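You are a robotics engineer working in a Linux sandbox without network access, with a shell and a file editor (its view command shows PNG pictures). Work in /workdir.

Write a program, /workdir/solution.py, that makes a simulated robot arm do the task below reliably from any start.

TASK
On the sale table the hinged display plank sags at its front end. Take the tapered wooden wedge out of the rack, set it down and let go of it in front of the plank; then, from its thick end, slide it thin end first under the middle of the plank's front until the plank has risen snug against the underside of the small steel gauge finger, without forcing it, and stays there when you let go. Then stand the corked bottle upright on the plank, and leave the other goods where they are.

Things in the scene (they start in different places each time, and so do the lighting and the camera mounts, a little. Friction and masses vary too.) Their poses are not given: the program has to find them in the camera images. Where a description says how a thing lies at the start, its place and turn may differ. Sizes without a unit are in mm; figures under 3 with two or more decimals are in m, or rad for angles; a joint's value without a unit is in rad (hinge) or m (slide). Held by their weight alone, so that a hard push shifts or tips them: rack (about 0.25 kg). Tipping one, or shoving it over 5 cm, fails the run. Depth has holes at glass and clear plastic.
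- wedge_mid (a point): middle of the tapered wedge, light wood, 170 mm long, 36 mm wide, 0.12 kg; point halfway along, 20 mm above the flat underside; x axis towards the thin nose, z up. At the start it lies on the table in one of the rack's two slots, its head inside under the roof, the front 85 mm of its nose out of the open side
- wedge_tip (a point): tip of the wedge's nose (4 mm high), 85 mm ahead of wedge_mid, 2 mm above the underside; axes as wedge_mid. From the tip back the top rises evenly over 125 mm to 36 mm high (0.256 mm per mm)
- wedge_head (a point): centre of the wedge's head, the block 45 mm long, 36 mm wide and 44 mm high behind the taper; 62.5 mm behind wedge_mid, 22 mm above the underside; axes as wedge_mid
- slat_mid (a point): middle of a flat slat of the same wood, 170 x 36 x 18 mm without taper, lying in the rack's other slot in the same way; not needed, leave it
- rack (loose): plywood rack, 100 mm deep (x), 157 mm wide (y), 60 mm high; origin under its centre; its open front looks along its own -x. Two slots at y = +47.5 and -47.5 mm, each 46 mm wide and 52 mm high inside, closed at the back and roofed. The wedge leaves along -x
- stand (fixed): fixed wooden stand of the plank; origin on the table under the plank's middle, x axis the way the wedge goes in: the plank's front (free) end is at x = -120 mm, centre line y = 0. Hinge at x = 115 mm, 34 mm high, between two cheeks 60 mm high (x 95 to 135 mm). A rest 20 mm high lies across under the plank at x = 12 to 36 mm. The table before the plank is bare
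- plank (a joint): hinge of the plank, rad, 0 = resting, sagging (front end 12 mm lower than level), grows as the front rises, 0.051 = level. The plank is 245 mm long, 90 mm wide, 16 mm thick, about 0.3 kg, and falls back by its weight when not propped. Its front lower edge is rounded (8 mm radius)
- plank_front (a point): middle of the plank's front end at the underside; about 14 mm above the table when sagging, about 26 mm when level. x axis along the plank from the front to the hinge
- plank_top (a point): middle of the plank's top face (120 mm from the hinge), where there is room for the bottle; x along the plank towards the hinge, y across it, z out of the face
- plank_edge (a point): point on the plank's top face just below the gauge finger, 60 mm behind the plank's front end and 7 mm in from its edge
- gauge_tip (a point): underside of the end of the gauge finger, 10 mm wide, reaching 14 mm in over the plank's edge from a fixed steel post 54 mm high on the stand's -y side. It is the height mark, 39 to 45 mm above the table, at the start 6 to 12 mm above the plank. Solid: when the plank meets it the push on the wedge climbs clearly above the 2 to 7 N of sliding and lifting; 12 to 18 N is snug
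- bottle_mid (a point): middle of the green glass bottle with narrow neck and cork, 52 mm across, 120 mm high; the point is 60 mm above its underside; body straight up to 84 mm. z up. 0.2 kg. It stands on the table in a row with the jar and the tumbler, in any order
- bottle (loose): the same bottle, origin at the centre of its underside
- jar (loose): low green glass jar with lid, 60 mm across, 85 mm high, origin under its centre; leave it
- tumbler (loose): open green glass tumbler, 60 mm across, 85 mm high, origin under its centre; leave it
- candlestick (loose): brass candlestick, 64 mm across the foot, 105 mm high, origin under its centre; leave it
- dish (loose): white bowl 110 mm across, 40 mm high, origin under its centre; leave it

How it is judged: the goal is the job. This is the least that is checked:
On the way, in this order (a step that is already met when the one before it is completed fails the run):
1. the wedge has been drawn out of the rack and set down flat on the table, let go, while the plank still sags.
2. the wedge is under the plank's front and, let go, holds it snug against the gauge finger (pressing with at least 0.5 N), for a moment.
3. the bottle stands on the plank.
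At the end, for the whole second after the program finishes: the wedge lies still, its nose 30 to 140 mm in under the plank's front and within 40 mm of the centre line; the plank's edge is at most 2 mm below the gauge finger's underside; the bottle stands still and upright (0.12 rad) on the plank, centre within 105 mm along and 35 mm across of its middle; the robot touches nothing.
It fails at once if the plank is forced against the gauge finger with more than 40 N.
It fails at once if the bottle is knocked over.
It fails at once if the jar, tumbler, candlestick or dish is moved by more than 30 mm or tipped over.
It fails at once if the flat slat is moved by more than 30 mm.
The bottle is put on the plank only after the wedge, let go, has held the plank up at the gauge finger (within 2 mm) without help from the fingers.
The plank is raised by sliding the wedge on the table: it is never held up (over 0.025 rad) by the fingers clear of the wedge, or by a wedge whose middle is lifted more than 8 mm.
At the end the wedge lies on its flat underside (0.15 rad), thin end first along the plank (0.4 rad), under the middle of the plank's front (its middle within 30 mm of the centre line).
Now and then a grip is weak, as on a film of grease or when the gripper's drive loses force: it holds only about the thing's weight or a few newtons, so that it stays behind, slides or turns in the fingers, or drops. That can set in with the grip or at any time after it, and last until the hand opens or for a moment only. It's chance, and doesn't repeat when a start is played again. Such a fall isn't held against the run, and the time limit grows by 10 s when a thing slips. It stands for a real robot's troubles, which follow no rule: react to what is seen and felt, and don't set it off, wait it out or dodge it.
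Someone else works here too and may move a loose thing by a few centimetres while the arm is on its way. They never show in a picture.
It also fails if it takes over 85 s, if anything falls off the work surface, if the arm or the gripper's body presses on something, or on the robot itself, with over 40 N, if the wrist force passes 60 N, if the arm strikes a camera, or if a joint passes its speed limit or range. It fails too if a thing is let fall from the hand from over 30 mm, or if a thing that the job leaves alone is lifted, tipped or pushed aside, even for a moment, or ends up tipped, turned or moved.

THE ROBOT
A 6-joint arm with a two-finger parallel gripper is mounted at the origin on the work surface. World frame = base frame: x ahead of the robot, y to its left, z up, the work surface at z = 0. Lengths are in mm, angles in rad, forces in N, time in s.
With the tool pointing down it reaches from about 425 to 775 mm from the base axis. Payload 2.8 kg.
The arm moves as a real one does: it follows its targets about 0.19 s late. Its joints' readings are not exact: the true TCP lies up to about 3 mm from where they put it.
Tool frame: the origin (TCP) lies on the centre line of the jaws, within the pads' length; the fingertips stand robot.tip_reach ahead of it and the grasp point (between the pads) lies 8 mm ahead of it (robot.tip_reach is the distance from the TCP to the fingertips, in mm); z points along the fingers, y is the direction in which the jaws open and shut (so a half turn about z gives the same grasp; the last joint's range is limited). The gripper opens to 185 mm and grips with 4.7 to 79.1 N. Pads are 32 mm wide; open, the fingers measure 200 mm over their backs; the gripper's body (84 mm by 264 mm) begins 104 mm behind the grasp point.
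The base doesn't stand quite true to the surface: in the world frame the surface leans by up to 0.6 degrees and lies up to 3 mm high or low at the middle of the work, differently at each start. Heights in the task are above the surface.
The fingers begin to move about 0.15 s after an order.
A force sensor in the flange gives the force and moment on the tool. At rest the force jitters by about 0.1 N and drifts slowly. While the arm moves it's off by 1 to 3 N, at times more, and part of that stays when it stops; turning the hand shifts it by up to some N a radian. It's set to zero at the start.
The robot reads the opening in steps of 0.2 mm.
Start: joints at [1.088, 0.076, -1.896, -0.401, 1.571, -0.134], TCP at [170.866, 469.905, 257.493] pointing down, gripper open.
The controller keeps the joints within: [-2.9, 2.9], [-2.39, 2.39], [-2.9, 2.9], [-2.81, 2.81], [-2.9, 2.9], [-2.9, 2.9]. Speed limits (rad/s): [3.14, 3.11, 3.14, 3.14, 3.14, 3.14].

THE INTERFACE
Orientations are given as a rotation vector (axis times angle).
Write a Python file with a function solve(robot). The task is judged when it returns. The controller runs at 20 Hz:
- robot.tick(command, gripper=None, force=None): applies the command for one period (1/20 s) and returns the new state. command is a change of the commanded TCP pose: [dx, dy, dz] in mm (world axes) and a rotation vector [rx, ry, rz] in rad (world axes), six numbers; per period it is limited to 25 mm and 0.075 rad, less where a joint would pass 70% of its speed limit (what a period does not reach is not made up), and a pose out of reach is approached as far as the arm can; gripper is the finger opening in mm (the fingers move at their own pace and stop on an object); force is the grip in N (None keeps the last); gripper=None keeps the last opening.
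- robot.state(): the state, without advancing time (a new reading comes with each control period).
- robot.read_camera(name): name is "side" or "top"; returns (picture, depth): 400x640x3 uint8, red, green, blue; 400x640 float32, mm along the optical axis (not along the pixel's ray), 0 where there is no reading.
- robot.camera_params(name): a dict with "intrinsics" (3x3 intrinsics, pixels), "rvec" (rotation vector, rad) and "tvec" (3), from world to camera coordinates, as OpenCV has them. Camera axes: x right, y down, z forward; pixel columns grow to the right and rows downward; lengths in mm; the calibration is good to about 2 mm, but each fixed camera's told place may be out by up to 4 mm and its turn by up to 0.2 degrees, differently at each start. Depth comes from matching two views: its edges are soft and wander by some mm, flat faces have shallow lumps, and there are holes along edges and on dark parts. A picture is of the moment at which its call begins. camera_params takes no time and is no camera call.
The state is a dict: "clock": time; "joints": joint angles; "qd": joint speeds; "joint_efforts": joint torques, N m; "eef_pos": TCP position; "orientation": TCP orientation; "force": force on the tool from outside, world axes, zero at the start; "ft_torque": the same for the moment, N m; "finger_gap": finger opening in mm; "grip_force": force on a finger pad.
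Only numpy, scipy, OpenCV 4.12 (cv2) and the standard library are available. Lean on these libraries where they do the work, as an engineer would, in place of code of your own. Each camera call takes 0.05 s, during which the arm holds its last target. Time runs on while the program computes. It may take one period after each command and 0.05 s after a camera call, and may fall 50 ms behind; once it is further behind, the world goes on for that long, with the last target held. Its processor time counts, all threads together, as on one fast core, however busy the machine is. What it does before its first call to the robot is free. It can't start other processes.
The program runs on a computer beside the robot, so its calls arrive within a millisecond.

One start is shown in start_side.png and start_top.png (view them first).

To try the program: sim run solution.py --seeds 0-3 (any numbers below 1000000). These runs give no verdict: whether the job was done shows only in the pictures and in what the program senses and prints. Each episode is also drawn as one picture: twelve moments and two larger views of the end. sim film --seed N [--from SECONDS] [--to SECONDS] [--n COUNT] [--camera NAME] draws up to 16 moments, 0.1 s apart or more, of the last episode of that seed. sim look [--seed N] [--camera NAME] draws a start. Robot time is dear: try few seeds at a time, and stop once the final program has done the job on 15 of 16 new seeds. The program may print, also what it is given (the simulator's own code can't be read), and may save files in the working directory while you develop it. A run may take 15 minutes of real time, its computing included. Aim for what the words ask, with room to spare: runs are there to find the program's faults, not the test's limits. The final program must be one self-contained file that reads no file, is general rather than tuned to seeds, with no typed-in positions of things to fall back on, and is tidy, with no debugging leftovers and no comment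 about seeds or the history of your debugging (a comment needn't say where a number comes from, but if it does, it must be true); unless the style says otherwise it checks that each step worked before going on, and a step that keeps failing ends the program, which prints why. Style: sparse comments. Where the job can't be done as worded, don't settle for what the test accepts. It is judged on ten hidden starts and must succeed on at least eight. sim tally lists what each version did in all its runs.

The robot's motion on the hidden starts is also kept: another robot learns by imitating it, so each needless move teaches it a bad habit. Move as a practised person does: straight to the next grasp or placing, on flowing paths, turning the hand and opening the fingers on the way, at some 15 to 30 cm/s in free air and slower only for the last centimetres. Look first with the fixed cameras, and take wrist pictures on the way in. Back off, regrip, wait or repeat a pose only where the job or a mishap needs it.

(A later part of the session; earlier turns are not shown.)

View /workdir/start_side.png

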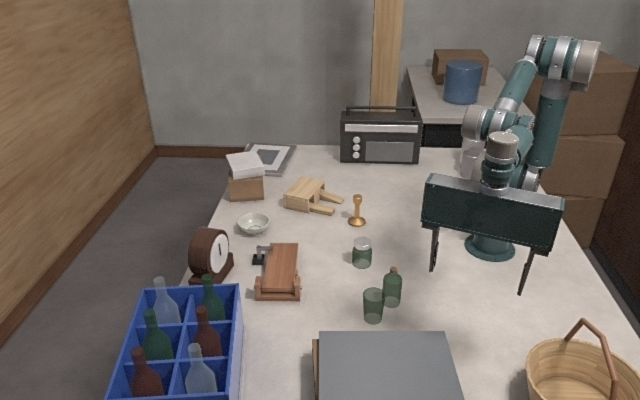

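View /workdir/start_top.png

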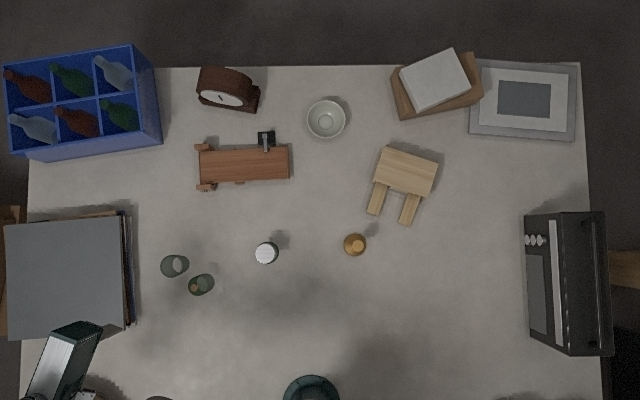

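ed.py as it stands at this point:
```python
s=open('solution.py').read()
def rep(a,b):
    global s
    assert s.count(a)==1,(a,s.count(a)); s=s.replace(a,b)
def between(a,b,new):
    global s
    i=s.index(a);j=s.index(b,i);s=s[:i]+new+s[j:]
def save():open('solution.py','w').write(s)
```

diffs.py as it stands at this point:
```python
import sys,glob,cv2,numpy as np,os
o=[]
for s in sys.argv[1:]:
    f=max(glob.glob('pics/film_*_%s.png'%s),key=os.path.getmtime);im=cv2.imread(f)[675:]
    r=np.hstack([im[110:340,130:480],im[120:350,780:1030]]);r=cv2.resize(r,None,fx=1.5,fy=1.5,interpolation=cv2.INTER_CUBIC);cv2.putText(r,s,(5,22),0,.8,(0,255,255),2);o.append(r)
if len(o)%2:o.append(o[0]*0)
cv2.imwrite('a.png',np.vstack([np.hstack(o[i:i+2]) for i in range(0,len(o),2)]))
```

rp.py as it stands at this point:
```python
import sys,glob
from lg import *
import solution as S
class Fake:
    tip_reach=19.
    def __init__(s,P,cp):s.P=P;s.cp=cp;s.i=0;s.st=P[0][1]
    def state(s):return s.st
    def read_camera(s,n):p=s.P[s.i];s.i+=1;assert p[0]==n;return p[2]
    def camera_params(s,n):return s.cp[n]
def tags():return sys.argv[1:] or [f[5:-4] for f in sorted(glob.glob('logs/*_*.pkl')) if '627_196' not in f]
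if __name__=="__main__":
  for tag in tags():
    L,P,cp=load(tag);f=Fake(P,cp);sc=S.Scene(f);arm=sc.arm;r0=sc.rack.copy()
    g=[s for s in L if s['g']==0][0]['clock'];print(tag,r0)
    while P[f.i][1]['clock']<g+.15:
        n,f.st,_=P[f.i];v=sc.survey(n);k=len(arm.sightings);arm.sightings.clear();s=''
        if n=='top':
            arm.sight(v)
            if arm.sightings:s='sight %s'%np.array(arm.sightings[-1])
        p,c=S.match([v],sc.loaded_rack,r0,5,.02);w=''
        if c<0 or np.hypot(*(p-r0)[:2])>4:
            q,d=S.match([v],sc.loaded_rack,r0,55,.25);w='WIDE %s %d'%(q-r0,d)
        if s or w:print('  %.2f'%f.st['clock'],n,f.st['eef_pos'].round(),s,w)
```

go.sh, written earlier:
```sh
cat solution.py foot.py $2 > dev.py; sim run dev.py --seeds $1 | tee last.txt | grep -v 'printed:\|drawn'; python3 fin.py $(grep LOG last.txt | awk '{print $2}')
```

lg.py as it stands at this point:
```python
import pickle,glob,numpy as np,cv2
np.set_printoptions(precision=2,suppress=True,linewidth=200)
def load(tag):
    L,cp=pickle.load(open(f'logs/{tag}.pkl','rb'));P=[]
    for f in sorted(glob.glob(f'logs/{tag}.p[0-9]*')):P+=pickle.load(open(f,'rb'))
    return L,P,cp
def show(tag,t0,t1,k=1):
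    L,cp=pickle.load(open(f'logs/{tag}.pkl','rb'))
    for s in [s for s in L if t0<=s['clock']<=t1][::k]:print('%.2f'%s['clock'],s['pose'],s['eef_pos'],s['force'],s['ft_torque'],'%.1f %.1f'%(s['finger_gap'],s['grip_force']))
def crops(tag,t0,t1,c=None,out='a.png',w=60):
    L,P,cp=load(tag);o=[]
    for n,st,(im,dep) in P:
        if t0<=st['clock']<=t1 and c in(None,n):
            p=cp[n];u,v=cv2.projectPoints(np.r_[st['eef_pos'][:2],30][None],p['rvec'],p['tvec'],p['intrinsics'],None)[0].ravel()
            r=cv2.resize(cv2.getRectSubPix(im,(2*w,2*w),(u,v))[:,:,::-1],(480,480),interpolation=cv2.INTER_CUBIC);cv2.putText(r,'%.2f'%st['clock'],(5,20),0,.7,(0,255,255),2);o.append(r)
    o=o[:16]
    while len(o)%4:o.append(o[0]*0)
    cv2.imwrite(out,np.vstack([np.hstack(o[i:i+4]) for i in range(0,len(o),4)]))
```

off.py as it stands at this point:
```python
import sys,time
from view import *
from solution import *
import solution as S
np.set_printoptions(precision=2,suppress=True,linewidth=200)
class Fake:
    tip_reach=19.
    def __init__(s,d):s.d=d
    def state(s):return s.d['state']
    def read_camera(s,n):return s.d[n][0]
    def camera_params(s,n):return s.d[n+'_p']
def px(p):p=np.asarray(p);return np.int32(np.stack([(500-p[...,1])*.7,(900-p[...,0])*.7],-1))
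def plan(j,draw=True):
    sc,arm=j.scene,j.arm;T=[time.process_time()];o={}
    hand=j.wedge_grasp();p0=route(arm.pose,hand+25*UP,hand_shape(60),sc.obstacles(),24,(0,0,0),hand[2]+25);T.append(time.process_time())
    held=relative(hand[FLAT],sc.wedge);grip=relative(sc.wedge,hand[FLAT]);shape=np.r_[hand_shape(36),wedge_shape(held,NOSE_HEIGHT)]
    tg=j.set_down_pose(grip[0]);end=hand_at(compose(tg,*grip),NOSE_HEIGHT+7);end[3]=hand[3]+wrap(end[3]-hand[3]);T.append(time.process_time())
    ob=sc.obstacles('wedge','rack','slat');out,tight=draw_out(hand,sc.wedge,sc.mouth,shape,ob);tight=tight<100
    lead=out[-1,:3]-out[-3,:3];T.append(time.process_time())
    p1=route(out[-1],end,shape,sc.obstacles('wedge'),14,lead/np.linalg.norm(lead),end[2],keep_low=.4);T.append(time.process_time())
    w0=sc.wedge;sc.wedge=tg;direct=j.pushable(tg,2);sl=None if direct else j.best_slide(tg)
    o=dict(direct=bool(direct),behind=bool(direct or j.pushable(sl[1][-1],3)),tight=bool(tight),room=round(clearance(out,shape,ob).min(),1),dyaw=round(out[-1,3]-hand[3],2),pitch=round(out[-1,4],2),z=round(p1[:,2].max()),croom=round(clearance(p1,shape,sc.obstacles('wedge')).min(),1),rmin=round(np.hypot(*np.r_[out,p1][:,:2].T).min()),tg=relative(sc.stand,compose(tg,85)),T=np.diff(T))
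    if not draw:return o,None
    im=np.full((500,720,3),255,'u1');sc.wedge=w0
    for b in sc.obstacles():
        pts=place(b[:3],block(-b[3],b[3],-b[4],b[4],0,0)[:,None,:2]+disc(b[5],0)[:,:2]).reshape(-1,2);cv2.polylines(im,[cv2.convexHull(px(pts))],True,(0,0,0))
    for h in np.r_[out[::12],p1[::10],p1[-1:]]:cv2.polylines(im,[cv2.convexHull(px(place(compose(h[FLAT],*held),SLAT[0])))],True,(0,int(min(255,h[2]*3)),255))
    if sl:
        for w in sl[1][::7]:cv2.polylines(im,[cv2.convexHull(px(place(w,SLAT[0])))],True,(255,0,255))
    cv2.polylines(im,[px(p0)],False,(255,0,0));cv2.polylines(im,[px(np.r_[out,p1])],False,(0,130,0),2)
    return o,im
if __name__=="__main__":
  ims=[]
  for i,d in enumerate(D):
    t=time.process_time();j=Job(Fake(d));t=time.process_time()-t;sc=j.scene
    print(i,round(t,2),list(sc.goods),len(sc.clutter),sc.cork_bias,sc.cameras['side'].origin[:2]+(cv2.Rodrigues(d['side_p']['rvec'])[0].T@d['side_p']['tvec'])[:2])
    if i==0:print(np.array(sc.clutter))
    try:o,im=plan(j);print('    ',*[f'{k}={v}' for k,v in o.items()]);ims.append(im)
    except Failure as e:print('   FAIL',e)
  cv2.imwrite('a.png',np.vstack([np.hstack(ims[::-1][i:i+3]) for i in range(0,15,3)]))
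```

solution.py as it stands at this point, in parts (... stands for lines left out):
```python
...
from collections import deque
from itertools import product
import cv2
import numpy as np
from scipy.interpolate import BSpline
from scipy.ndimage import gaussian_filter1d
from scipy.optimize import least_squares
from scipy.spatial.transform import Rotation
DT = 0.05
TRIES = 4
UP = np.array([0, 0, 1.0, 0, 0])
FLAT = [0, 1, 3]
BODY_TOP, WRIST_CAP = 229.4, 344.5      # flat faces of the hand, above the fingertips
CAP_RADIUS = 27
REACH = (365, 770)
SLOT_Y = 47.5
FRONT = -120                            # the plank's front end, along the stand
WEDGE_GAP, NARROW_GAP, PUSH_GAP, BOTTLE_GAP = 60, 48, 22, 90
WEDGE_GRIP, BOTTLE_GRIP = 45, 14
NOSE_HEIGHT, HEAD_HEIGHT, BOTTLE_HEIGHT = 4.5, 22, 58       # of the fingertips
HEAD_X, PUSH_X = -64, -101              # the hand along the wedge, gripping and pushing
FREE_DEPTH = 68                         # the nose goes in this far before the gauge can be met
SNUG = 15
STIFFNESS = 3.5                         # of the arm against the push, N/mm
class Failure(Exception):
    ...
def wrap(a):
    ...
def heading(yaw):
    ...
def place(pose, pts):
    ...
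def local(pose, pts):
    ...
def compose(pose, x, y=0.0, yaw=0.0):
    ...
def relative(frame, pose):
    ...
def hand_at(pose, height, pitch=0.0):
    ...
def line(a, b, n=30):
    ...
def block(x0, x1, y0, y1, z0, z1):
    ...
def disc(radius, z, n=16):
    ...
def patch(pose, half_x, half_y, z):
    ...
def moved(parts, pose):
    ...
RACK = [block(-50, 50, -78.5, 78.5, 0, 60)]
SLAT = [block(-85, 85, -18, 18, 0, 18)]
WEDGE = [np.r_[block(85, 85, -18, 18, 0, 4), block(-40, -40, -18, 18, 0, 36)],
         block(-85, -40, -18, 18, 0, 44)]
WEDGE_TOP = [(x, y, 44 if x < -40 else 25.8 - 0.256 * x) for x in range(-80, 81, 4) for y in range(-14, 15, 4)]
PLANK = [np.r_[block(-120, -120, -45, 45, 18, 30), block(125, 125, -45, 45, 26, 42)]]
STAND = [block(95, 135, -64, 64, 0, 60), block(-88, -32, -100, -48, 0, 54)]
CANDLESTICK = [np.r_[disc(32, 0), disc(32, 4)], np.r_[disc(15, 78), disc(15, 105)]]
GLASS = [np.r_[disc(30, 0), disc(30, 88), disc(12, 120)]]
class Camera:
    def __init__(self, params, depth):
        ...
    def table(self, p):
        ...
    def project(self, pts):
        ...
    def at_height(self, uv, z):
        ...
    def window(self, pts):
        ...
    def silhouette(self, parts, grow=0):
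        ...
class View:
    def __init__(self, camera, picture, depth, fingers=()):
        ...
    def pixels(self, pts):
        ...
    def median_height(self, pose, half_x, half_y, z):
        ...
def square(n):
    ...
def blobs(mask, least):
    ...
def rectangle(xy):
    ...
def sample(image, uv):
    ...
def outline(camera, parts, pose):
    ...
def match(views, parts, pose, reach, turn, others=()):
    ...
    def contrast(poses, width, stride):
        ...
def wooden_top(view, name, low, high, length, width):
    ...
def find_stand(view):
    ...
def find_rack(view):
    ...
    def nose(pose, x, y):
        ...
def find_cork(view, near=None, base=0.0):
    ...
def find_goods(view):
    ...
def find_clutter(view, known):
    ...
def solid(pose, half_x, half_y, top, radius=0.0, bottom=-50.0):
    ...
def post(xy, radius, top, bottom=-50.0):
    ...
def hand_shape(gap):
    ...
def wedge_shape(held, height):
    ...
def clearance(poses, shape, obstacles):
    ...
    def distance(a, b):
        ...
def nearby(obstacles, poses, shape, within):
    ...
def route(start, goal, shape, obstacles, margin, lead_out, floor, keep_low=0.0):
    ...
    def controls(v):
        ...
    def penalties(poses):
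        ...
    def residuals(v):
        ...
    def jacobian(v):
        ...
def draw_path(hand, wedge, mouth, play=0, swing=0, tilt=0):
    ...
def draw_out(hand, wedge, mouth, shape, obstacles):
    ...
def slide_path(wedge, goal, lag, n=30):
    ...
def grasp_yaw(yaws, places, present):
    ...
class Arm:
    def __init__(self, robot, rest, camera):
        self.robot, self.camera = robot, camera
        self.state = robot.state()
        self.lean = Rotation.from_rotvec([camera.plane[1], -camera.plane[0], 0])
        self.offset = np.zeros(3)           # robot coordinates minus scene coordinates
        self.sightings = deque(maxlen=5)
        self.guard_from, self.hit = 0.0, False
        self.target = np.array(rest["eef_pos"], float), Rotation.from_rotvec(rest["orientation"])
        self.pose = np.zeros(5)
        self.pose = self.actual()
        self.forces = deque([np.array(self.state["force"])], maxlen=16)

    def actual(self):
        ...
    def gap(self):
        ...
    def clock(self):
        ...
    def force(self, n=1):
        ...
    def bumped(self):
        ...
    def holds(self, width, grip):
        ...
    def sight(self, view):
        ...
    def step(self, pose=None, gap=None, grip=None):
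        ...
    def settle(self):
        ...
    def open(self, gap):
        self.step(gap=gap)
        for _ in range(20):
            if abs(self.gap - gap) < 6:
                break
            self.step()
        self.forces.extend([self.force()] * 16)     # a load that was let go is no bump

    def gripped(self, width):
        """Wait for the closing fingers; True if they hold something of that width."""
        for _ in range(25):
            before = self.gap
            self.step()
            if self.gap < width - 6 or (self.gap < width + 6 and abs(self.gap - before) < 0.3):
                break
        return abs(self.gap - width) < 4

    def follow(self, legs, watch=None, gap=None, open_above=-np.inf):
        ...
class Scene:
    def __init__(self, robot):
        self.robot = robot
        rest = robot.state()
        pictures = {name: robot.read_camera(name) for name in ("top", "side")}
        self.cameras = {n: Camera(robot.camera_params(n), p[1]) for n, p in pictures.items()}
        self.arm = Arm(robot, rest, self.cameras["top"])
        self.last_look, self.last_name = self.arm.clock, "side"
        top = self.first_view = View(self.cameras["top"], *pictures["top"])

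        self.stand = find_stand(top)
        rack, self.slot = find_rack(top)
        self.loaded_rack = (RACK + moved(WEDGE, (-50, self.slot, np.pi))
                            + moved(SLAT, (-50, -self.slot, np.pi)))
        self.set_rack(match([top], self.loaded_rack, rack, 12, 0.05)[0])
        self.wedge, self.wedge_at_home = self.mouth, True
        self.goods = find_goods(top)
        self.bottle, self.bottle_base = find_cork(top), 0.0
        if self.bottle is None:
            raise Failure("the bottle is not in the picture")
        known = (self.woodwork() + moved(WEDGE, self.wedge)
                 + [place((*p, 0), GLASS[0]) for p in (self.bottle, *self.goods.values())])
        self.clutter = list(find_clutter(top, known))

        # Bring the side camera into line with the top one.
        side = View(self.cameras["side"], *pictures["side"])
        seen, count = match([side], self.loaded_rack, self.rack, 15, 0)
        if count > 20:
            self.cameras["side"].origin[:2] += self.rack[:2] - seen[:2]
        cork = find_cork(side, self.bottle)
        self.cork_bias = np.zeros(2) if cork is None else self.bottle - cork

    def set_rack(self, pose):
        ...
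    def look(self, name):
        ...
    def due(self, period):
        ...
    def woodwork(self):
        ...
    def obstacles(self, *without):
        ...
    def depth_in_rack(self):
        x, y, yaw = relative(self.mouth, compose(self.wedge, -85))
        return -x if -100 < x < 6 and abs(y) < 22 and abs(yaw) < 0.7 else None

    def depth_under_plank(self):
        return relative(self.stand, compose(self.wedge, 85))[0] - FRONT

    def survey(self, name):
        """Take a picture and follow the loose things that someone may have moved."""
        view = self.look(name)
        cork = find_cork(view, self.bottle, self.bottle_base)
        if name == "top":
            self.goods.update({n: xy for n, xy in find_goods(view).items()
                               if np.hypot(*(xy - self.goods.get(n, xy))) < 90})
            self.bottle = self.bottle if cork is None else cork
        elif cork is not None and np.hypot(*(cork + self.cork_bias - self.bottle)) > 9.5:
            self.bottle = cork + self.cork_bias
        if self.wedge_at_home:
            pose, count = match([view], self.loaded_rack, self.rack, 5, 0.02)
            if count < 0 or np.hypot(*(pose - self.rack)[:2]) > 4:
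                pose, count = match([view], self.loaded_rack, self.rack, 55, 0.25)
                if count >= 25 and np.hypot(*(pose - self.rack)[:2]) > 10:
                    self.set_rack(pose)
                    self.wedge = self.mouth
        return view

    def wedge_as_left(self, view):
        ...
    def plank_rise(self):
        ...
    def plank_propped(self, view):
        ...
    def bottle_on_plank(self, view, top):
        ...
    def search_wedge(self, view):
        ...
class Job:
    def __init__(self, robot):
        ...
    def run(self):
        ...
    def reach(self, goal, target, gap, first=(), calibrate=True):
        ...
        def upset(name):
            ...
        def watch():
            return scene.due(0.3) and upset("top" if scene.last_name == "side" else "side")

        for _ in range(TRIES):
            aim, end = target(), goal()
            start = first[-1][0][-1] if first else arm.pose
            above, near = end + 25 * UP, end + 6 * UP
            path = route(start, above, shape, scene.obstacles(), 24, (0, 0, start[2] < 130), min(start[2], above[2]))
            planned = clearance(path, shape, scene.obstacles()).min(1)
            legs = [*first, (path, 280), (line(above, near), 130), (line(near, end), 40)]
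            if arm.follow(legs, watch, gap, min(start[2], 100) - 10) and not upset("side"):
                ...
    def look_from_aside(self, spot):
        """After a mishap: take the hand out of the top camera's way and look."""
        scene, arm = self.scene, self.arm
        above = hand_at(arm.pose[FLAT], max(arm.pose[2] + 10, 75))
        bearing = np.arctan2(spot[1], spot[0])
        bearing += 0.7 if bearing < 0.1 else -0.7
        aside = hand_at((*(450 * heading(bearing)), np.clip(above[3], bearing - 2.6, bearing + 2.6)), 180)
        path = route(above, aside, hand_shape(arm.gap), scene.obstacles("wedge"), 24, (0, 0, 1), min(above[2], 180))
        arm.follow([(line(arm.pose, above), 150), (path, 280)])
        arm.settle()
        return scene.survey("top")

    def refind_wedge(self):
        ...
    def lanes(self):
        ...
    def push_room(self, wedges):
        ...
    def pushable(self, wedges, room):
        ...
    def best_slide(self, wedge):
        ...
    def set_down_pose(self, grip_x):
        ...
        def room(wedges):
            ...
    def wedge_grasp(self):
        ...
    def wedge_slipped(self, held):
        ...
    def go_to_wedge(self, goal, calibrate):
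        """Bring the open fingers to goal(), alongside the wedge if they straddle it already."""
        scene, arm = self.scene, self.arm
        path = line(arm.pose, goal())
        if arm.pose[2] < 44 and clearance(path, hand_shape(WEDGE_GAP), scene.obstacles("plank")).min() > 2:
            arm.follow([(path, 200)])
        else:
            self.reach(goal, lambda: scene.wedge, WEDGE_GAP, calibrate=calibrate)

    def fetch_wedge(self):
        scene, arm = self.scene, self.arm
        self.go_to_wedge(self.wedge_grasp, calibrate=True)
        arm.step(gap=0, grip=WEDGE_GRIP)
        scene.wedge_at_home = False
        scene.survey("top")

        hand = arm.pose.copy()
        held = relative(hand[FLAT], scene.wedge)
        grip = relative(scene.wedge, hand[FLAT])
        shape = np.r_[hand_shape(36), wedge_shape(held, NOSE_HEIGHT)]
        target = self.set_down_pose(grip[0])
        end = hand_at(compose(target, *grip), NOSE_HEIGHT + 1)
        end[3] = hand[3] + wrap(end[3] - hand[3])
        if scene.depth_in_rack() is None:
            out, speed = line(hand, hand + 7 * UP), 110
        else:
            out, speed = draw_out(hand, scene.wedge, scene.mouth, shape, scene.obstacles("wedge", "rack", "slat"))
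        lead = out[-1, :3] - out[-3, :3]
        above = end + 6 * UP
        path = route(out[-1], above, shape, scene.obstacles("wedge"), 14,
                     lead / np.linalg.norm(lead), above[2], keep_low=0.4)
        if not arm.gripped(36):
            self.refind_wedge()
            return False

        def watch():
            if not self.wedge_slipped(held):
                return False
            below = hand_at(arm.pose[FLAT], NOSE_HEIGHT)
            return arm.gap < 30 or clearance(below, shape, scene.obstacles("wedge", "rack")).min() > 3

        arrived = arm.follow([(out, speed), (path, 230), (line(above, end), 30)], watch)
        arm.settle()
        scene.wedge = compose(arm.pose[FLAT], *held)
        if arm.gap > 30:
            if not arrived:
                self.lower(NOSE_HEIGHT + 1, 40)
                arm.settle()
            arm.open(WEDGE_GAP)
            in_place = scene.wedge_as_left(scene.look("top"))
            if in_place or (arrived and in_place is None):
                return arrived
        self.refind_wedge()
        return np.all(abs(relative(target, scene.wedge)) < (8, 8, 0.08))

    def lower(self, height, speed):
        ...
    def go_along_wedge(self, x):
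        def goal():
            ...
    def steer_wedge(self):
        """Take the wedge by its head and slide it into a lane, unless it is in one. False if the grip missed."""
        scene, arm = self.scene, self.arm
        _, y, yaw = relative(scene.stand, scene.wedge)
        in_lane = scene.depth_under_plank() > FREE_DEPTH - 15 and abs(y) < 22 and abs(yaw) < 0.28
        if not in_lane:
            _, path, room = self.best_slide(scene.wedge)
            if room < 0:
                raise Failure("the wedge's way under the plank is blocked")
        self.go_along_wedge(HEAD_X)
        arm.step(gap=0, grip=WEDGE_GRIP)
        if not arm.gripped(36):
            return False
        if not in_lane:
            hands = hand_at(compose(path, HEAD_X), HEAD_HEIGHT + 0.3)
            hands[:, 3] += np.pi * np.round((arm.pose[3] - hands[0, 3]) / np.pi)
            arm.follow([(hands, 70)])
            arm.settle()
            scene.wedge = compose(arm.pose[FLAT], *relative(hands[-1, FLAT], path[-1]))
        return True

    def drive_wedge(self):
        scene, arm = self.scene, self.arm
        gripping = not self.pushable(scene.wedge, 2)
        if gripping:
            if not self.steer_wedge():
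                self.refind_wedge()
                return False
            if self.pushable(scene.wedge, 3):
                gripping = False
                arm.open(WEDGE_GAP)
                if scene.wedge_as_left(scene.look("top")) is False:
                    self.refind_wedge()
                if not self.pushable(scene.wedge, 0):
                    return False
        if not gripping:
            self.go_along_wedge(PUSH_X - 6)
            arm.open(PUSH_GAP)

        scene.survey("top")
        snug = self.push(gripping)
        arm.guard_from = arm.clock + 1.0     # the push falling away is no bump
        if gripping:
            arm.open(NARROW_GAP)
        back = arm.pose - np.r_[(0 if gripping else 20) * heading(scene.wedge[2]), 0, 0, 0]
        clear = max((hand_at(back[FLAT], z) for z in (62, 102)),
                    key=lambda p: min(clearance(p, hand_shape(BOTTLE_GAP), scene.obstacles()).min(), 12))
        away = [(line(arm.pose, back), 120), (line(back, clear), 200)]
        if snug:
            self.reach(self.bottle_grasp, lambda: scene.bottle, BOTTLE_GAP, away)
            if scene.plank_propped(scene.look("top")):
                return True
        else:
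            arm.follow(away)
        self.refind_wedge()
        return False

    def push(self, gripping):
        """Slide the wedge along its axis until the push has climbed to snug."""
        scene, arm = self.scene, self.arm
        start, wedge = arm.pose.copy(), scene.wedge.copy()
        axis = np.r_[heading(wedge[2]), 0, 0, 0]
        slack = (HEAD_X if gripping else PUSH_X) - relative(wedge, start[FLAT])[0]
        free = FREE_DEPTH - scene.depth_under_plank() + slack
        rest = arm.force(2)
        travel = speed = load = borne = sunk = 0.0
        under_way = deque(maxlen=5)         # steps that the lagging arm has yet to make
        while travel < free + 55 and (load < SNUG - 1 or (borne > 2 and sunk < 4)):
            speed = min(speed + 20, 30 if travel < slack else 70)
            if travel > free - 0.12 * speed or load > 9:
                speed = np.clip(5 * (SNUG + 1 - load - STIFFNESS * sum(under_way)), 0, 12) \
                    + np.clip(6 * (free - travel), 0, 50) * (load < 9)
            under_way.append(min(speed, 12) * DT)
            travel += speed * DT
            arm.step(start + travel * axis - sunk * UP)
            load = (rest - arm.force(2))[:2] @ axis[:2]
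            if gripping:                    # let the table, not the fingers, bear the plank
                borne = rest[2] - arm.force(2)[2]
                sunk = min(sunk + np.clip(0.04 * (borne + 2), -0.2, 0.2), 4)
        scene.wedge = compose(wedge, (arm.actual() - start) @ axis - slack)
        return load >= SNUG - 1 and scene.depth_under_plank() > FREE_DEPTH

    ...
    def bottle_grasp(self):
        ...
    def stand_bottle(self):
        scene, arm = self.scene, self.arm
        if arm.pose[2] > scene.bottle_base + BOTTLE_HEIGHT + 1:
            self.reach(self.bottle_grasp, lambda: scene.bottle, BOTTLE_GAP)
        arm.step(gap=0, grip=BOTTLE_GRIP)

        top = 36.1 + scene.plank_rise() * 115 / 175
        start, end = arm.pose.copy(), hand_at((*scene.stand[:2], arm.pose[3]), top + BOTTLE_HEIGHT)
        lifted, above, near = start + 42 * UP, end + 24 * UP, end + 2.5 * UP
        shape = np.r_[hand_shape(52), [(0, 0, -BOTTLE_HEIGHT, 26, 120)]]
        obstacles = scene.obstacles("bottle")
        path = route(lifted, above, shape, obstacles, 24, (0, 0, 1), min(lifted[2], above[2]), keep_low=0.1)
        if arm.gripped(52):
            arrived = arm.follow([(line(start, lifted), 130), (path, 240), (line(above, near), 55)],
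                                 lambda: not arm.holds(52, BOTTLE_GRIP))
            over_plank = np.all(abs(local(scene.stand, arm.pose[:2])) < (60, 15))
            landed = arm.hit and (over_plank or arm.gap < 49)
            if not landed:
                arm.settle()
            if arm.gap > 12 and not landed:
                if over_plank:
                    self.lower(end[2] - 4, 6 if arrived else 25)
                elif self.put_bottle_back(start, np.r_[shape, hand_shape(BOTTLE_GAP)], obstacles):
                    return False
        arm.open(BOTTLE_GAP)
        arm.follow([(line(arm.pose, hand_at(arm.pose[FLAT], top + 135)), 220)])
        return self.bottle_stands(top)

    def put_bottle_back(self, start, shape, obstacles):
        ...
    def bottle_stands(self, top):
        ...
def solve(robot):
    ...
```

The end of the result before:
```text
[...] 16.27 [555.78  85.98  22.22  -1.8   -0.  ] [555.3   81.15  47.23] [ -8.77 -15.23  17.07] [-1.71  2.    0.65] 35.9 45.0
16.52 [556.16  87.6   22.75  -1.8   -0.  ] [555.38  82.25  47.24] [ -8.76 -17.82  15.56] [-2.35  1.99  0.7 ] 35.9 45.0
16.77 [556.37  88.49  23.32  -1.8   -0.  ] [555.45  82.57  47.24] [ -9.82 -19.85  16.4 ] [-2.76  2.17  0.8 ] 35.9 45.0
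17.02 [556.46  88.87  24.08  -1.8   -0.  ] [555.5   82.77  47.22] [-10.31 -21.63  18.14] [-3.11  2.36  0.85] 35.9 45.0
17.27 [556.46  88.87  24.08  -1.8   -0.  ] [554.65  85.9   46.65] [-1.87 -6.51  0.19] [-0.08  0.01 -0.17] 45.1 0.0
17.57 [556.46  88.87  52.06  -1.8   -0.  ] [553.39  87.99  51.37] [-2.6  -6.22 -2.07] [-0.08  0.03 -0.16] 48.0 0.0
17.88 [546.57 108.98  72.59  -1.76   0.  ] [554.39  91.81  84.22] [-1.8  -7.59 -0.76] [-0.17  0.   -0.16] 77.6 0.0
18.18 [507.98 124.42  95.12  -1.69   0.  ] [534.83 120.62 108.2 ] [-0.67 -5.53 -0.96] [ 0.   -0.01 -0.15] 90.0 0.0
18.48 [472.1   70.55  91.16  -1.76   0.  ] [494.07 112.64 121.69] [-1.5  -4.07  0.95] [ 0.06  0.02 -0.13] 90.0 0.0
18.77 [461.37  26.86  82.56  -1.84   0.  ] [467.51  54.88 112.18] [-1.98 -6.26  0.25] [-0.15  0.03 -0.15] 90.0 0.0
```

```bash
cd /workdir && python3 - <<'E'
from ed import *
import ed
rep('''    def gripped(self, width):''','''    def close(self, grip):
        self.unloaded = self.force(3)
        self.step(gap=0, grip=grip)

    def gripped(self, width):''')
rep('''        self.forces = deque([np.array(self.state["force"])], maxlen=16)
''','''        self.forces = deque([np.array(self.state["force"])], maxlen=16)
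        self.unloaded = self.force()        # the reading before the last grip
''')
ed.s=ed.s.replace("arm.step(gap=0, grip=WEDGE_GRIP)","arm.close(WEDGE_GRIP)").replace("arm.step(gap=0, grip=BOTTLE_GRIP)","arm.close(BOTTLE_GRIP)")
between('''        if not in_lane:
            hands = hand_at''','''    def drive_wedge''','''        if in_lane:
            return True
        hands = hand_at(compose(path, HEAD_X), HEAD_HEIGHT + np.linspace(1.8, 0.3, len(path)))
        hands[:, 3] += np.pi * np.round((arm.pose[3] - hands[0, 3]) / np.pi)
        arrived = arm.follow([(hands, 70)])
        arm.settle()
        scene.wedge = compose(arm.pose[FLAT], *relative(hands[-1, FLAT], path[-1]))
        return arrived

''')
rep("unless it is in one. False if the grip missed.","unless it is in one. False after a mishap.")
rep("(borne > 2 and sunk < 4)","(borne > 3.5 and sunk < 4)")
rep("borne = rest[2] - arm.force(2)[2]","borne = arm.unloaded[2] - arm.force(2)[2]")
rep("0.04 * (borne + 2)","0.04 * (borne + 1)")
save()
E
python3 -m pyflakes solution.py; grep -n "arm.follow" solution.py; sh go.sh 306,202; sim tally | tail -2; python3 - <<'E'
from lg import *
import re
T=open('last.txt').read()
for tag,(t0,t1) in zip(re.findall(r'LOG (\S+)',T),re.findall(r'([\d.]+)-([\d.]+) push',T)):
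    L,_=pickle.load(open(f'logs/{tag}.pkl','rb'));g=[s['clock'] for s in L if s['g']==0 and s['clock']<float(t0)][-1];R=[s for s in L if g<=s['clock']<=float(t1)+.4];print(tag)
    a=R[-8]['eef_pos'][:2]-R[-30]['eef_pos'][:2];a/=np.hypot(*a)
    print(' '.join('%.1f:%.1f/%.1f'%((s['eef_pos']-R[0]['eef_pos'])[:2]@a,-(s['force']-R[0]['force'])[:2]@a,s['force'][2]) for s in R[::3]))
E
```

```text
860:            if arm.follow(legs, watch, gap, min(start[2], 100) - 10) and not upset("side"):
875:        arm.follow([(line(arm.pose, above), 150), (path, 280)])
996:            arm.follow([(path, 200)])
1032:        arrived = arm.follow([(out, speed), (path, 230), (line(above, end), 30)], watch)
1084:        arrived = arm.follow([(hands, 70)])
1121:            arm.follow(away)
1172:            arrived = arm.follow([(line(start, lifted), 130), (path, 240), (line(above, near), 55)],
1184:        arm.follow([(line(arm.pose, hand_at(arm.pose[FLAT], top + 135)), 220)])
1194:        arm.follow([(line(arm.pose, over), 100), (line(over, low), 100)])
1201:        return arm.follow([(line(arm.pose, spot), 100)])
seed 306: ran (28.85 s, 0.35 s of it while the program computed)
  peaks (forces smoothed over 0.04 s; joint_speed as a share of its limit): {'wrist_N': 14.23, 'joint_speed': 0.37}; upsets: ['bottle was moved 31 mm at 1.7 s']
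    LOG 542_251
    0.17 stand [542.44 251.86   1.72] rack [ 618.77 -269.6     0.07] -47.5 bottle [489.4   36.09]
    1.98 side sees bottle [489.4   36.09] -> [461.9   24.22]
    0.17-4.33 reach -> None off [-1.   -2.    2.12]
    4.59-4.74 gripped -> True 35.948
    9.44-9.44 wedge_as_left -> True 
    0.17-9.44 fetch_wedge -> True wedge@stand [-218.26   33.46   -0.39] depth -19.6
    9.44-11.14 reach -> None off [-1.   -2.    2.12]
    11.19-11.54 gripped -> True 35.948
    14.44-14.44 wedge_as_left -> None 
    15.44-19.74 push -> True wedge@stand [-98.53   0.     0.  ] depth 106.5
    19.74-22.29 reach -> None off [-1.    0.5   1.93]
    22.34-22.34 plank_propped -> True 
    9.44-22.34 drive_wedge -> True wedge@stand [-98.53   0.     0.  ] depth 106.5
    22.39-22.79 gripped -> True 51.428000000000004
    25.44-26.14 lower -> True [543.07 252.33 102.71  -1.45  -0.  ]
    22.34-27.49 stand_bottle -> True [542.38 252.09 177.65  -1.45  -0.  ]
    DONE
seed 202: ran (28.4 s, 0.55 s of it while the program computed)
  peaks (forces smoothed over 0.04 s; joint_speed as a share of its limit): {'wrist_N': 17.17, 'joint_speed': 0.27}
    LOG 515_94
    0.23 stand [515.06  94.79   1.65] rack [ 545.07 -212.79   -0.03] -47.5 bottle [387.11 354.7 ]
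    0.23-4.17 reach -> None off [-0.1   1.1  -2.16]
    4.70-4.80 gripped -> True 35.776
    9.70-9.70 wedge_as_left -> None 
    0.23-9.70 fetch_wedge -> True wedge@stand [-188.55  -73.3     1.04] depth -25.5
    10.55-10.90 gripped -> True 35.948
    15.10-18.60 push -> True wedge@stand [-109.45    1.27    0.12] depth 94.9
    18.85-21.70 reach -> None off [-0.5   1.5  -1.96]
    21.75-21.75 plank_propped -> True 
    9.70-21.75 drive_wedge -> True wedge@stand [-109.45    1.27    0.12] depth 94.9
    21.80-22.20 gripped -> True 51.256
    25.05-25.75 lower -> True [515.66  95.18 101.1   -1.36  -0.  ]
    21.75-27.10 stand_bottle -> True [514.81  95.14 176.12  -1.36  -0.  ]
    DONE
2 run
542_251 t=22.3 wedge [-106.89   -3.42   -0.09] 14 plank front height [31.9 44.9]
515_94 t=21.7 wedge [-112.72    0.78    0.1 ] 28 plank front height [32.7 43.7]
version 24, dev.py: 2 runs, on seeds 202,306; peak wrist force 17 N, highest fall 0 mm, largest shift of a thing to be left alone 0 mm
The program as it stands hasn't run.
542_251
0.0:0.0/-0.2 0.1:-0.3/0.1 0.0:-0.6/2.1 -0.1:-0.7/5.0 -0.0:1.3/6.5 3.5:1.2/2.9 9.6:0.4/1.2 16.1:0.6/0.1 22.2:-0.6/0.0 28.1:-0.4/-0.4 33.9:0.4/-0.6 39.8:0.3/-0.3 45.8:-0.1/0.6 51.9:0.8/1.2 57.8:2.6/1.9 64.1:2.2/3.4 70.4:2.4/4.4 73.6:2.5/5.6 74.2:2.7/5.5 74.3:2.5/5.7 74.3:2.7/5.8 75.2:0.3/0.5 75.4:0.4/0.4 73.9:-1.0/0.3 59.2:-0.9/-0.7 40.9:1.0/-0.5 33.2:0.3/-0.3 32.1:-0.2/-0.3 32.0:-0.4/-0.2 31.9:-0.4/-0.3 33.6:0.1/-0.1 36.9:0.0/-0.5 39.2:2.3/1.2 41.6:2.2/1.6 43.7:1.4/0.0 45.8:1.4/-1.1 47.5:1.4/-1.3 49.2:1.6/-0.9 51.0:1.7/-1.0 52.8:1.9/-1.2 54.7:1.9/-1.2 56.5:1.7/-1.4 58.3:1.8/-1.2 60.1:2.1/-0.9 62.0:1.6/-1.7 63.8:1.7/-1.9 65.6:1.6/-1.6 67.4:1.8/-1.8 69.2:1.5/-1.8 71.0:1.5/-1.5 72.7:1.5/-1.4 74.5:1.4/-1.4 75.4:8.8/-2.4 75.5:10.5/-2.7 75.6:11.8/-3.1 75.8:13.1/-3.0 75.8:13.9/-2.5 75.9:14.4/-1.8 75.4:-0.9/-0.1
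515_94
0.0:0.0/0.0 -3.4:-0.9/-0.1 -4.5:-1.0/-0.5 -5.0:-1.0/-0.7 -4.9:-0.5/0.9 1.5:0.4/-0.0 12.0:-0.3/-1.7 20.1:0.1/-0.7 25.4:0.4/-2.1 29.0:0.6/-2.7 32.3:1.3/-2.6 35.3:0.5/-2.5 36.6:0.7/-2.5 37.8:1.0/-2.4 39.3:1.5/-2.0 41.0:1.1/-2.3 42.9:0.6/-2.1 44.8:1.2/-1.7 46.9:1.3/-1.9 49.1:1.4/-2.0 51.5:1.6/-2.1 53.9:0.9/-1.4 56.6:1.6/-1.4 59.4:1.7/-1.7 62.2:1.5/-1.8 65.3:1.6/-1.7 68.6:1.7/-1.8 71.9:2.0/-1.8 75.5:1.7/-1.6 78.8:1.5/-1.1 79.9:1.2/-1.5 80.1:1.5/-1.2 80.5:2.0/-1.0 81.4:2.4/0.8 83.4:2.1/2.4 85.4:2.2/3.6 87.4:2.5/4.0 89.3:2.3/2.9 91.2:1.9/1.0 92.9:2.2/-0.0 94.5:1.7/-0.8 96.0:1.4/-1.1 97.4:1.8/-0.7 98.7:1.7/0.4 100.2:2.4/1.4 101.7:2.9/2.3 102.9:7.6/0.6 103.5:10.0/-1.8 103.7:11.4/-1.6 103.9:12.9/-1.8 104.0:13.2/-2.8 104.2:14.4/-4.0 104.3:14.8/-6.2 104.4:14.5/-6.1 104.5:7.5/6.0 106.5:0.4/-0.2
```

```bash
cd /workdir && python3 - <<'E'
from ed import *
rep('''        if arm.pose[2] < 44 and clearance(path, hand_shape(WEDGE_GAP), scene.obstacles("plank")).min() > 2:
            arm.follow([(path, 200)])
        else:
            self.reach(''','''        direct = arm.pose[2] < 44 and clearance(path, hand_shape(WEDGE_GAP), scene.obstacles("plank")).min() > 2
        if not (direct and arm.follow([(path, 200)])):
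            self.reach(''')
save()
E
python3 -m pyflakes solution.py; awk 'length>120{print NR}' solution.py; md5sum solution.py; sim run solution.py --seeds 400-403 | grep -v drawn; sim tally | tail -1; python3 diffs.py 400 401 402 403
```

View /workdir/a.png

```text
6f3ff7c56d08760947a32888c0d148b9  solution.py
seed 400: ran (24.18 s, 0.28 s of it while the program computed)
  peaks (forces smoothed over 0.04 s; joint_speed as a share of its limit): {'wrist_N': 13.5, 'joint_speed': 0.38}
seed 401: ran (23.97 s, 0.32 s of it while the program computed)
  peaks (forces smoothed over 0.04 s; joint_speed as a share of its limit): {'wrist_N': 15.64, 'joint_speed': 0.37}; upsets: ['bottle was moved 19 mm at 2.2 s']
  printed:
    Stopped: the hand cannot get to its place
seed 402: ran (25.62 s, 0.38 s of it while the program computed)
  peaks (forces smoothed over 0.04 s; joint_speed as a share of its limit): {'wrist_N': 14.25, 'joint_speed': 0.38}; upsets: ['bottle was moved 20 mm at 1.9 s']
seed 403: ran (25.35 s, 0.3 s of it while the program computed)
  peaks (forces smoothed over 0.04 s; joint_speed as a share of its limit): {'wrist_N': 13.9, 'joint_speed': 0.37}; upsets: ['bottle was moved 28 mm at 1.6 s']
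4 run
version 25, solution.py as it stands: 4 runs, on seeds 400-403; peak wrist force 16 N, highest fall 0 mm, largest shift of a thing to be left alone 0 mm
```

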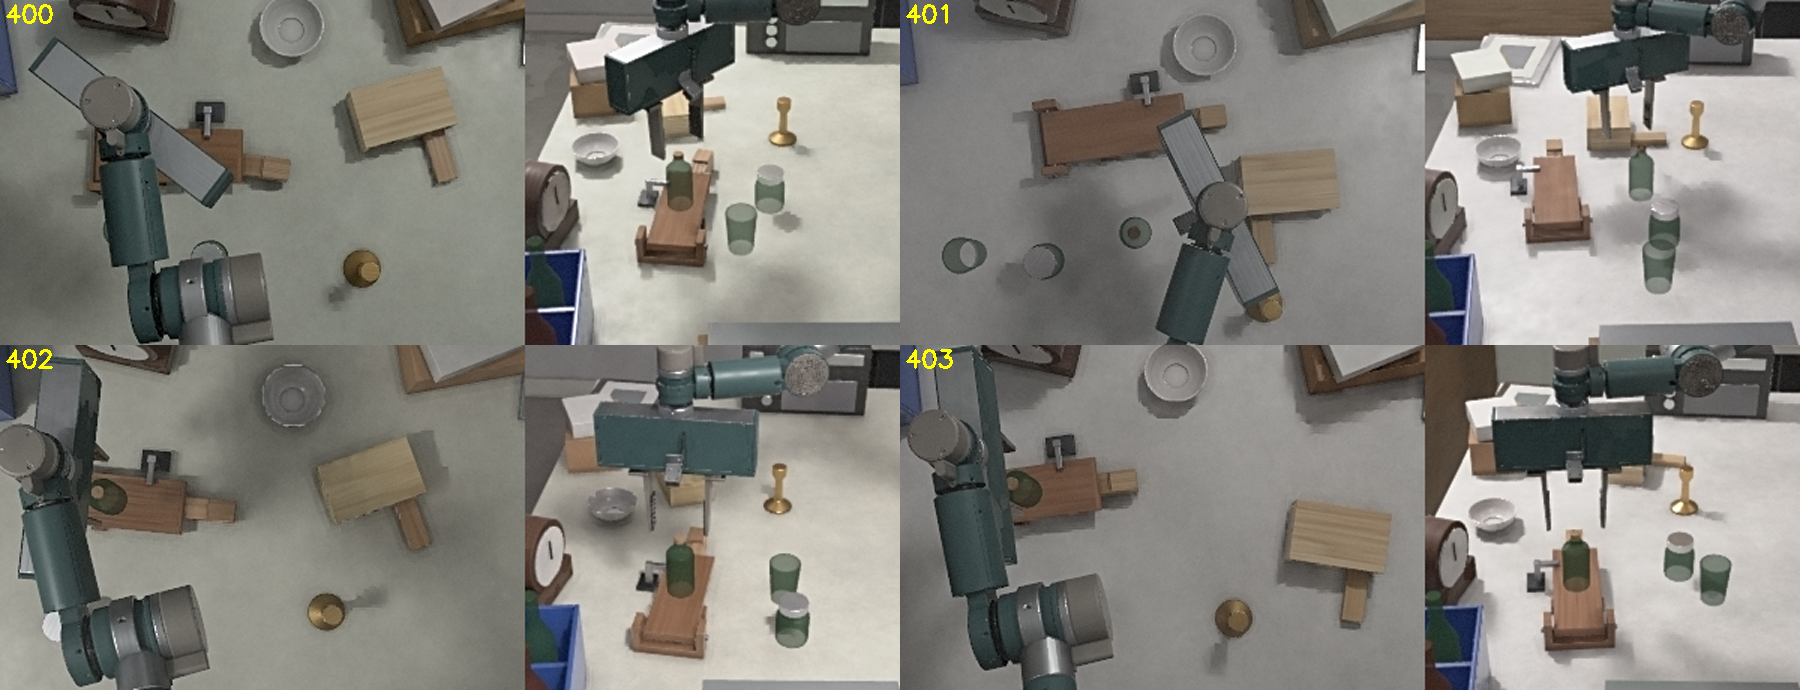

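```bash
cd /workdir && md5sum solution.py; cp $(ls -t pics/film_*_401.png | head -1) f401.png; sim film --seed 401 --from 17 --to 24 --n 16 --camera side; sh go.sh 401
```

```text
6f3ff7c56d08760947a32888c0d148b9  solution.py
picture: /workdir/pics/part_10_401.png
seed 401: ran (29.85 s, 0.3 s of it while the program computed)
  peaks (forces smoothed over 0.04 s; joint_speed as a share of its limit): {'wrist_N': 15.96, 'joint_speed': 0.37}; upsets: ['bottle was moved 19 mm at 2.1 s']
    LOG 640_60
    0.19 stand [640.19  60.2    1.71] rack [ 548.31 -231.14    0.08] -47.5 bottle [451.75  41.14]
    1.94 side sees bottle [451.83  41.32] -> [449.88  51.82]
    2.24 top sees bottle [449.88  51.82] -> [463.2   25.66]
    0.19-4.19 reach -> None off [-1.    2.   -0.22]
    4.45-4.60 gripped -> True 35.776
    9.65-9.65 wedge_as_left -> True 
    0.19-9.65 fetch_wedge -> True wedge@stand [-218.67   -0.      0.  ] depth -13.7
    10.50-10.85 gripped -> True 35.948
    12.70-12.70 wedge_as_left -> None 
    13.70-17.70 push -> True wedge@stand [-103.44    0.      0.  ] depth 101.6
    20.20 side sees bottle [463.2   25.66] -> [458.55  35.22]
    21.45 top sees bottle [458.55  35.22] -> [463.2   25.66]
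    17.70-23.55 reach -> None off [ 0.    2.   -0.53]
    23.60-23.60 plank_propped -> True 
    9.65-23.60 drive_wedge -> True wedge@stand [-103.44    0.      0.  ] depth 101.6
    23.65-24.05 gripped -> True 51.428000000000004
    26.40-27.10 lower -> True [640.96  60.82 102.31  -1.24  -0.  ]
    23.60-28.50 stand_bottle -> True [639.93  60.82 177.19  -1.24  -0.  ]
    DONE
1 run
640_60 t=23.6 wedge [-106.11    1.93    0.01] 24 plank front height [30.3 43. ]
```

```bash
cd /workdir && export OMP_NUM_THREADS=1 OPENBLAS_NUM_THREADS=1 && cat > ck.py <<'E'
from rp import *
from solution import *
def est(view,near):
    for rows, cols in blobs((abs(view.height - 118) < 11) & (view.wood > 0.03), 5):
        c=view.camera.at_height((cols.mean(), rows.mean()),118)
        if max(np.ptp(rows), np.ptp(cols)) > 12 or view.by_arm[rows, cols].any() or np.hypot(*(c-near))>60 or np.percentile(view.height[rows, cols], 75) < 112:continue
        p=view.points[rows,cols,:2];d=np.median(p,axis=0)
        w=np.s_[rows.min()-3:rows.max()+4,cols.min()-3:cols.max()+4]
        # glass body: holes
        return np.r_[c,d,len(rows)]
A=[]
for tag in tags():
    L,P,cp=load(tag);f=Fake(P,cp);sc=Scene(f);g=[s for s in L if 45<s['finger_gap']<56 and s['grip_force']>9 and s['pose'][2]>50]
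    tend=g[0]['clock']-.3 if g else 99;b=sc.bottle;R=[];f.i=1;pend=[]
    while f.i<len(P) and P[f.i][1]['clock']<tend:
        n,f.st,_=P[f.i];v=sc.look(n)
        if n=='top':
            c=find_cork(v,b)
            if c is not None:
                if np.hypot(*(c-b))<4:R+=pend
                pend=[];b=c
        else:
            e=est(v,b)
            if e is not None:pend.append(e-np.r_[b,b,0])
    R=np.array(R+pend)
    if len(R)<3:continue
    e=R[1:,:4]-R[0,:4];m=R[:,:4]-np.median(R[:,:4],axis=0)
    print(tag,len(R),'px %d'%np.median(R[:,4]),'bias',np.median(R[:,:4],axis=0).round(1),'max vs first',abs(e).max(0).round(1),'max vs median',abs(m).max(0).round(1))
E
python3 ck.py
```

```text
509_184 18 px 20 bias [-2.6  7.1 -2.4  3.5] max vs first [2.7 2.6 2.4 2.1] max vs median [1.6 2.1 1.9 2.4]
509_185 16 px 19 bias [-2.7  7.6 -2.7  2.8] max vs first [4.1 3.9 2.6 2.8] max vs median [2.5 2.7 1.8 3.1]
515_94 23 px 34 bias [1.  6.7 1.3 3.1] max vs first [1.6 0.9 2.4 3.6] max vs median [1.6 0.6 2.4 2.6]
524_71 24 px 19 bias [-1.  13.  -1.5  9.5] max vs first [3.3 1.8 3.  4.7] max vs median [2.3 1.3 2.9 3.1]
524_72 24 px 19 bias [-1.1 13.  -1.6  8.9] max vs first [3.3 2.2 3.  4.2] max vs median [2.4 1.5 2.8 2.9]
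542_251 20 px 13 bias [2.3 6.8 2.8 1.6] max vs first [2.4 5.2 1.7 4.5] max vs median [2.  3.1 2.7 4.5]
544_247 22 px 22 bias [2.9 9.  2.7 5.1] max vs first [3.5 3.9 3.1 5.2] max vs median [2.9 3.1 2.8 4.3]
545_249 18 px 21 bias [2.8 9.8 2.8 5. ] max vs first [3.8 2.1 3.1 3.7] max vs median [2.4 2.  2.6 2.6]
558_80 22 px 13 bias [-3.1 16.1 -2.7  9.7] max vs first [2.5 3.  3.2 3.5] max vs median [1.7 2.4 1.8 4.5]
569_237 23 px 39 bias [1.3 2.9 1.2 3.7] max vs first [1.2 1.7 1.  4.6] max vs median [1.5 1.4 0.9 2.3]
576_234 17 px 19 bias [-0.1  5.3  0.7  1.4] max vs first [3.7 4.9 5.2 4.3] max vs median [2.8 3.7 2.9 3.3]
577_95 29 px 10 bias [ 0.9  8.   0.1 -0.1] max vs first [2.3 7.1 1.9 9.1] max vs median [2.7 5.1 3.  5.9]
578_96 23 px 10 bias [1.3 8.  1.5 0.2] max vs first [ 3.3  6.   2.  11.1] max vs median [3.3 4.1 2.  7. ]
584_262 23 px 16 bias [ 2.3  3.9  2.8 -0.7] max vs first [1.9 3.  2.9 6.9] max vs median [2.  2.4 2.8 4.4]
589_80 19 px 17 bias [0.5 8.7 1.  2.7] max vs first [2.5 3.2 2.4 2.7] max vs median [2.1 2.8 1.7 3.2]
594_124 13 px 8 bias [-1.  12.9 -1.   4.3] max vs first [4.1 5.5 4.7 4.8] max vs median [2.3 2.9 3.  4.8]
599_66 29 px 38 bias [0.9 6.2 1.  4.4] max vs first [2.  3.3 2.6 3.8] max vs median [1.6 2.6 2.8 2.9]
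613_285 23 px 16 bias [-2.7  8.3 -2.8  4.1] max vs first [3.5 4.  4.3 6.1] max vs median [2.4 3.4 2.8 4.2]
613_287 25 px 15 bias [-2.4  8.5 -2.7  5.1] max vs first [4.2 4.1 5.6 6.2] max vs median [2.6 3.7 3.  5.3]
618_99 18 px 16 bias [1.5 8.6 0.8 3.7] max vs first [2.7 5.5 2.8 3.8] max vs median [3.4 3.9 2.8 3.6]
640_60 5 px 6 bias [-2.5  9.6 -2.9 -1.7] max vs first [4.8 2.8 4.8 4.1] max vs median [4.8 1.7 4.8 3.7]
655_67 19 px 18 bias [ 0.   6.3 -0.1  2.3] max vs first [3.4 4.8 2.8 3.4] max vs median [2.5 2.6 1.6 3.6]
656_116 26 px 43 bias [-2.   2.2 -1.9  1.4] max vs first [2.1 0.8 1.4 2.5] max vs median [2.1 1.  1.5 2.1]
657_116 31 px 43 bias [-1.9  2.4 -1.8  0.9] max vs first [18.7 11.4 18.6 13. ] max vs median [18.7 11.4 18.5 12.1]
658_112 21 px 24 bias [-0.6  9.8 -1.2  7.1] max vs first [2.1 2.1 2.7 2.3] max vs median [2.3 1.9 2.7 2.3]
```

```bash
cd /workdir && export OMP_NUM_THREADS=1 OPENBLAS_NUM_THREADS=1 && python3 - <<'E'
from ed import *
rep('''        cork = find_cork(side, self.bottle)
        self.cork_bias = np.zeros(2) if cork is None else self.bottle - cork
''','''        self.cork_biases, self.cork_from_top = [], True
        self.follow_cork(find_cork(side, self.bottle))
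''')
rep('''            self.bottle = self.bottle if cork is None else cork
        elif cork is not None and np.hypot(*(cork + self.cork_bias - self.bottle)) > 9.5:
            self.bottle = cork + self.cork_bias
''','''            self.cork_from_top = cork is not None
            self.bottle = self.bottle if cork is None else cork
        else:
            self.follow_cork(cork)
''')
rep('''    def survey(self, name):''','''    def follow_cork(self, cork):
        """The side camera's cork: learn its bias from the top camera's, then use it to notice a move."""
        if cork is None:
            return
        spot = cork + (np.median(self.cork_biases, axis=0) if self.cork_biases else 0)
        learnt = len(self.cork_biases) >= 3
        if self.cork_from_top and not learnt:
            self.cork_biases.append(self.bottle - cork)
        elif np.hypot(*(spot - self.bottle)) > (9.5 if learnt else 18):
            self.bottle, self.cork_from_top = spot, False
        elif self.cork_from_top:
            self.cork_biases.append(self.bottle - cork)

    def survey(self, name):''')
rep('''        if self.cork_from_top and not learnt:
            self.cork_biases.append(self.bottle - cork)
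        elif np.hypot(*(spot - self.bottle)) > (9.5 if learnt else 18):
''','''        trusted = learnt or not self.cork_from_top
        if trusted and np.hypot(*(spot - self.bottle)) > (9.5 if learnt else 18):
''')
save()
E
sed -i 's/,sc.cork_bias,/,/' off.py; cat > sv.py <<'E'
from rp import *
from solution import *
for tag in tags():
    L,P,cp=load(tag);f=Fake(P,cp);sc=Scene(f);sc.wedge_at_home=False;g=[s for s in L if 45<s['finger_gap']<56 and s['grip_force']>9 and s['pose'][2]>50]
    tend=g[0]['clock']-.3 if g else 99;ev=[]
    while f.i<len(P) and P[f.i][1]['clock']<tend:
        n,f.st,_=P[f.i]
        if 25<f.st['finger_gap']<40:f.i+=1;continue
        b=sc.bottle;sc.survey(n)
        if np.hypot(*(b-sc.bottle))>4:ev.append('%.1f %s %s'%(f.st['clock'],n,(sc.bottle-b).round()))
    print(tag,len(sc.cork_biases),*ev)
E
python3 -m pyflakes solution.py; python3 sv.py
```

```text
509_184 12 1.9 side [16. -8.]
509_185 10 1.9 side [15. -7.]
515_94 12
524_71 12
524_72 12
542_251 7 1.9 side [-28. -11.]
544_247 12
545_249 8
558_80 14
569_237 17 1.6 top [-13.  22.]
576_234 10 1.6 top [-17. -27.]
577_95 10
578_96 10
584_262 15
589_80 13 18.5 top [ -0. -18.]
594_124 6
599_66 20 22.5 side [-7. 19.]
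613_285 9
613_287 15
618_99 11 2.5 side [ 8. 10.] 2.8 top [1. 4.]
640_60 2 2.2 top [ 11. -16.]
655_67 11
656_116 14 21.5 side [-18. -10.]
657_116 13 22.0 side [-18. -11.]
658_112 14
```

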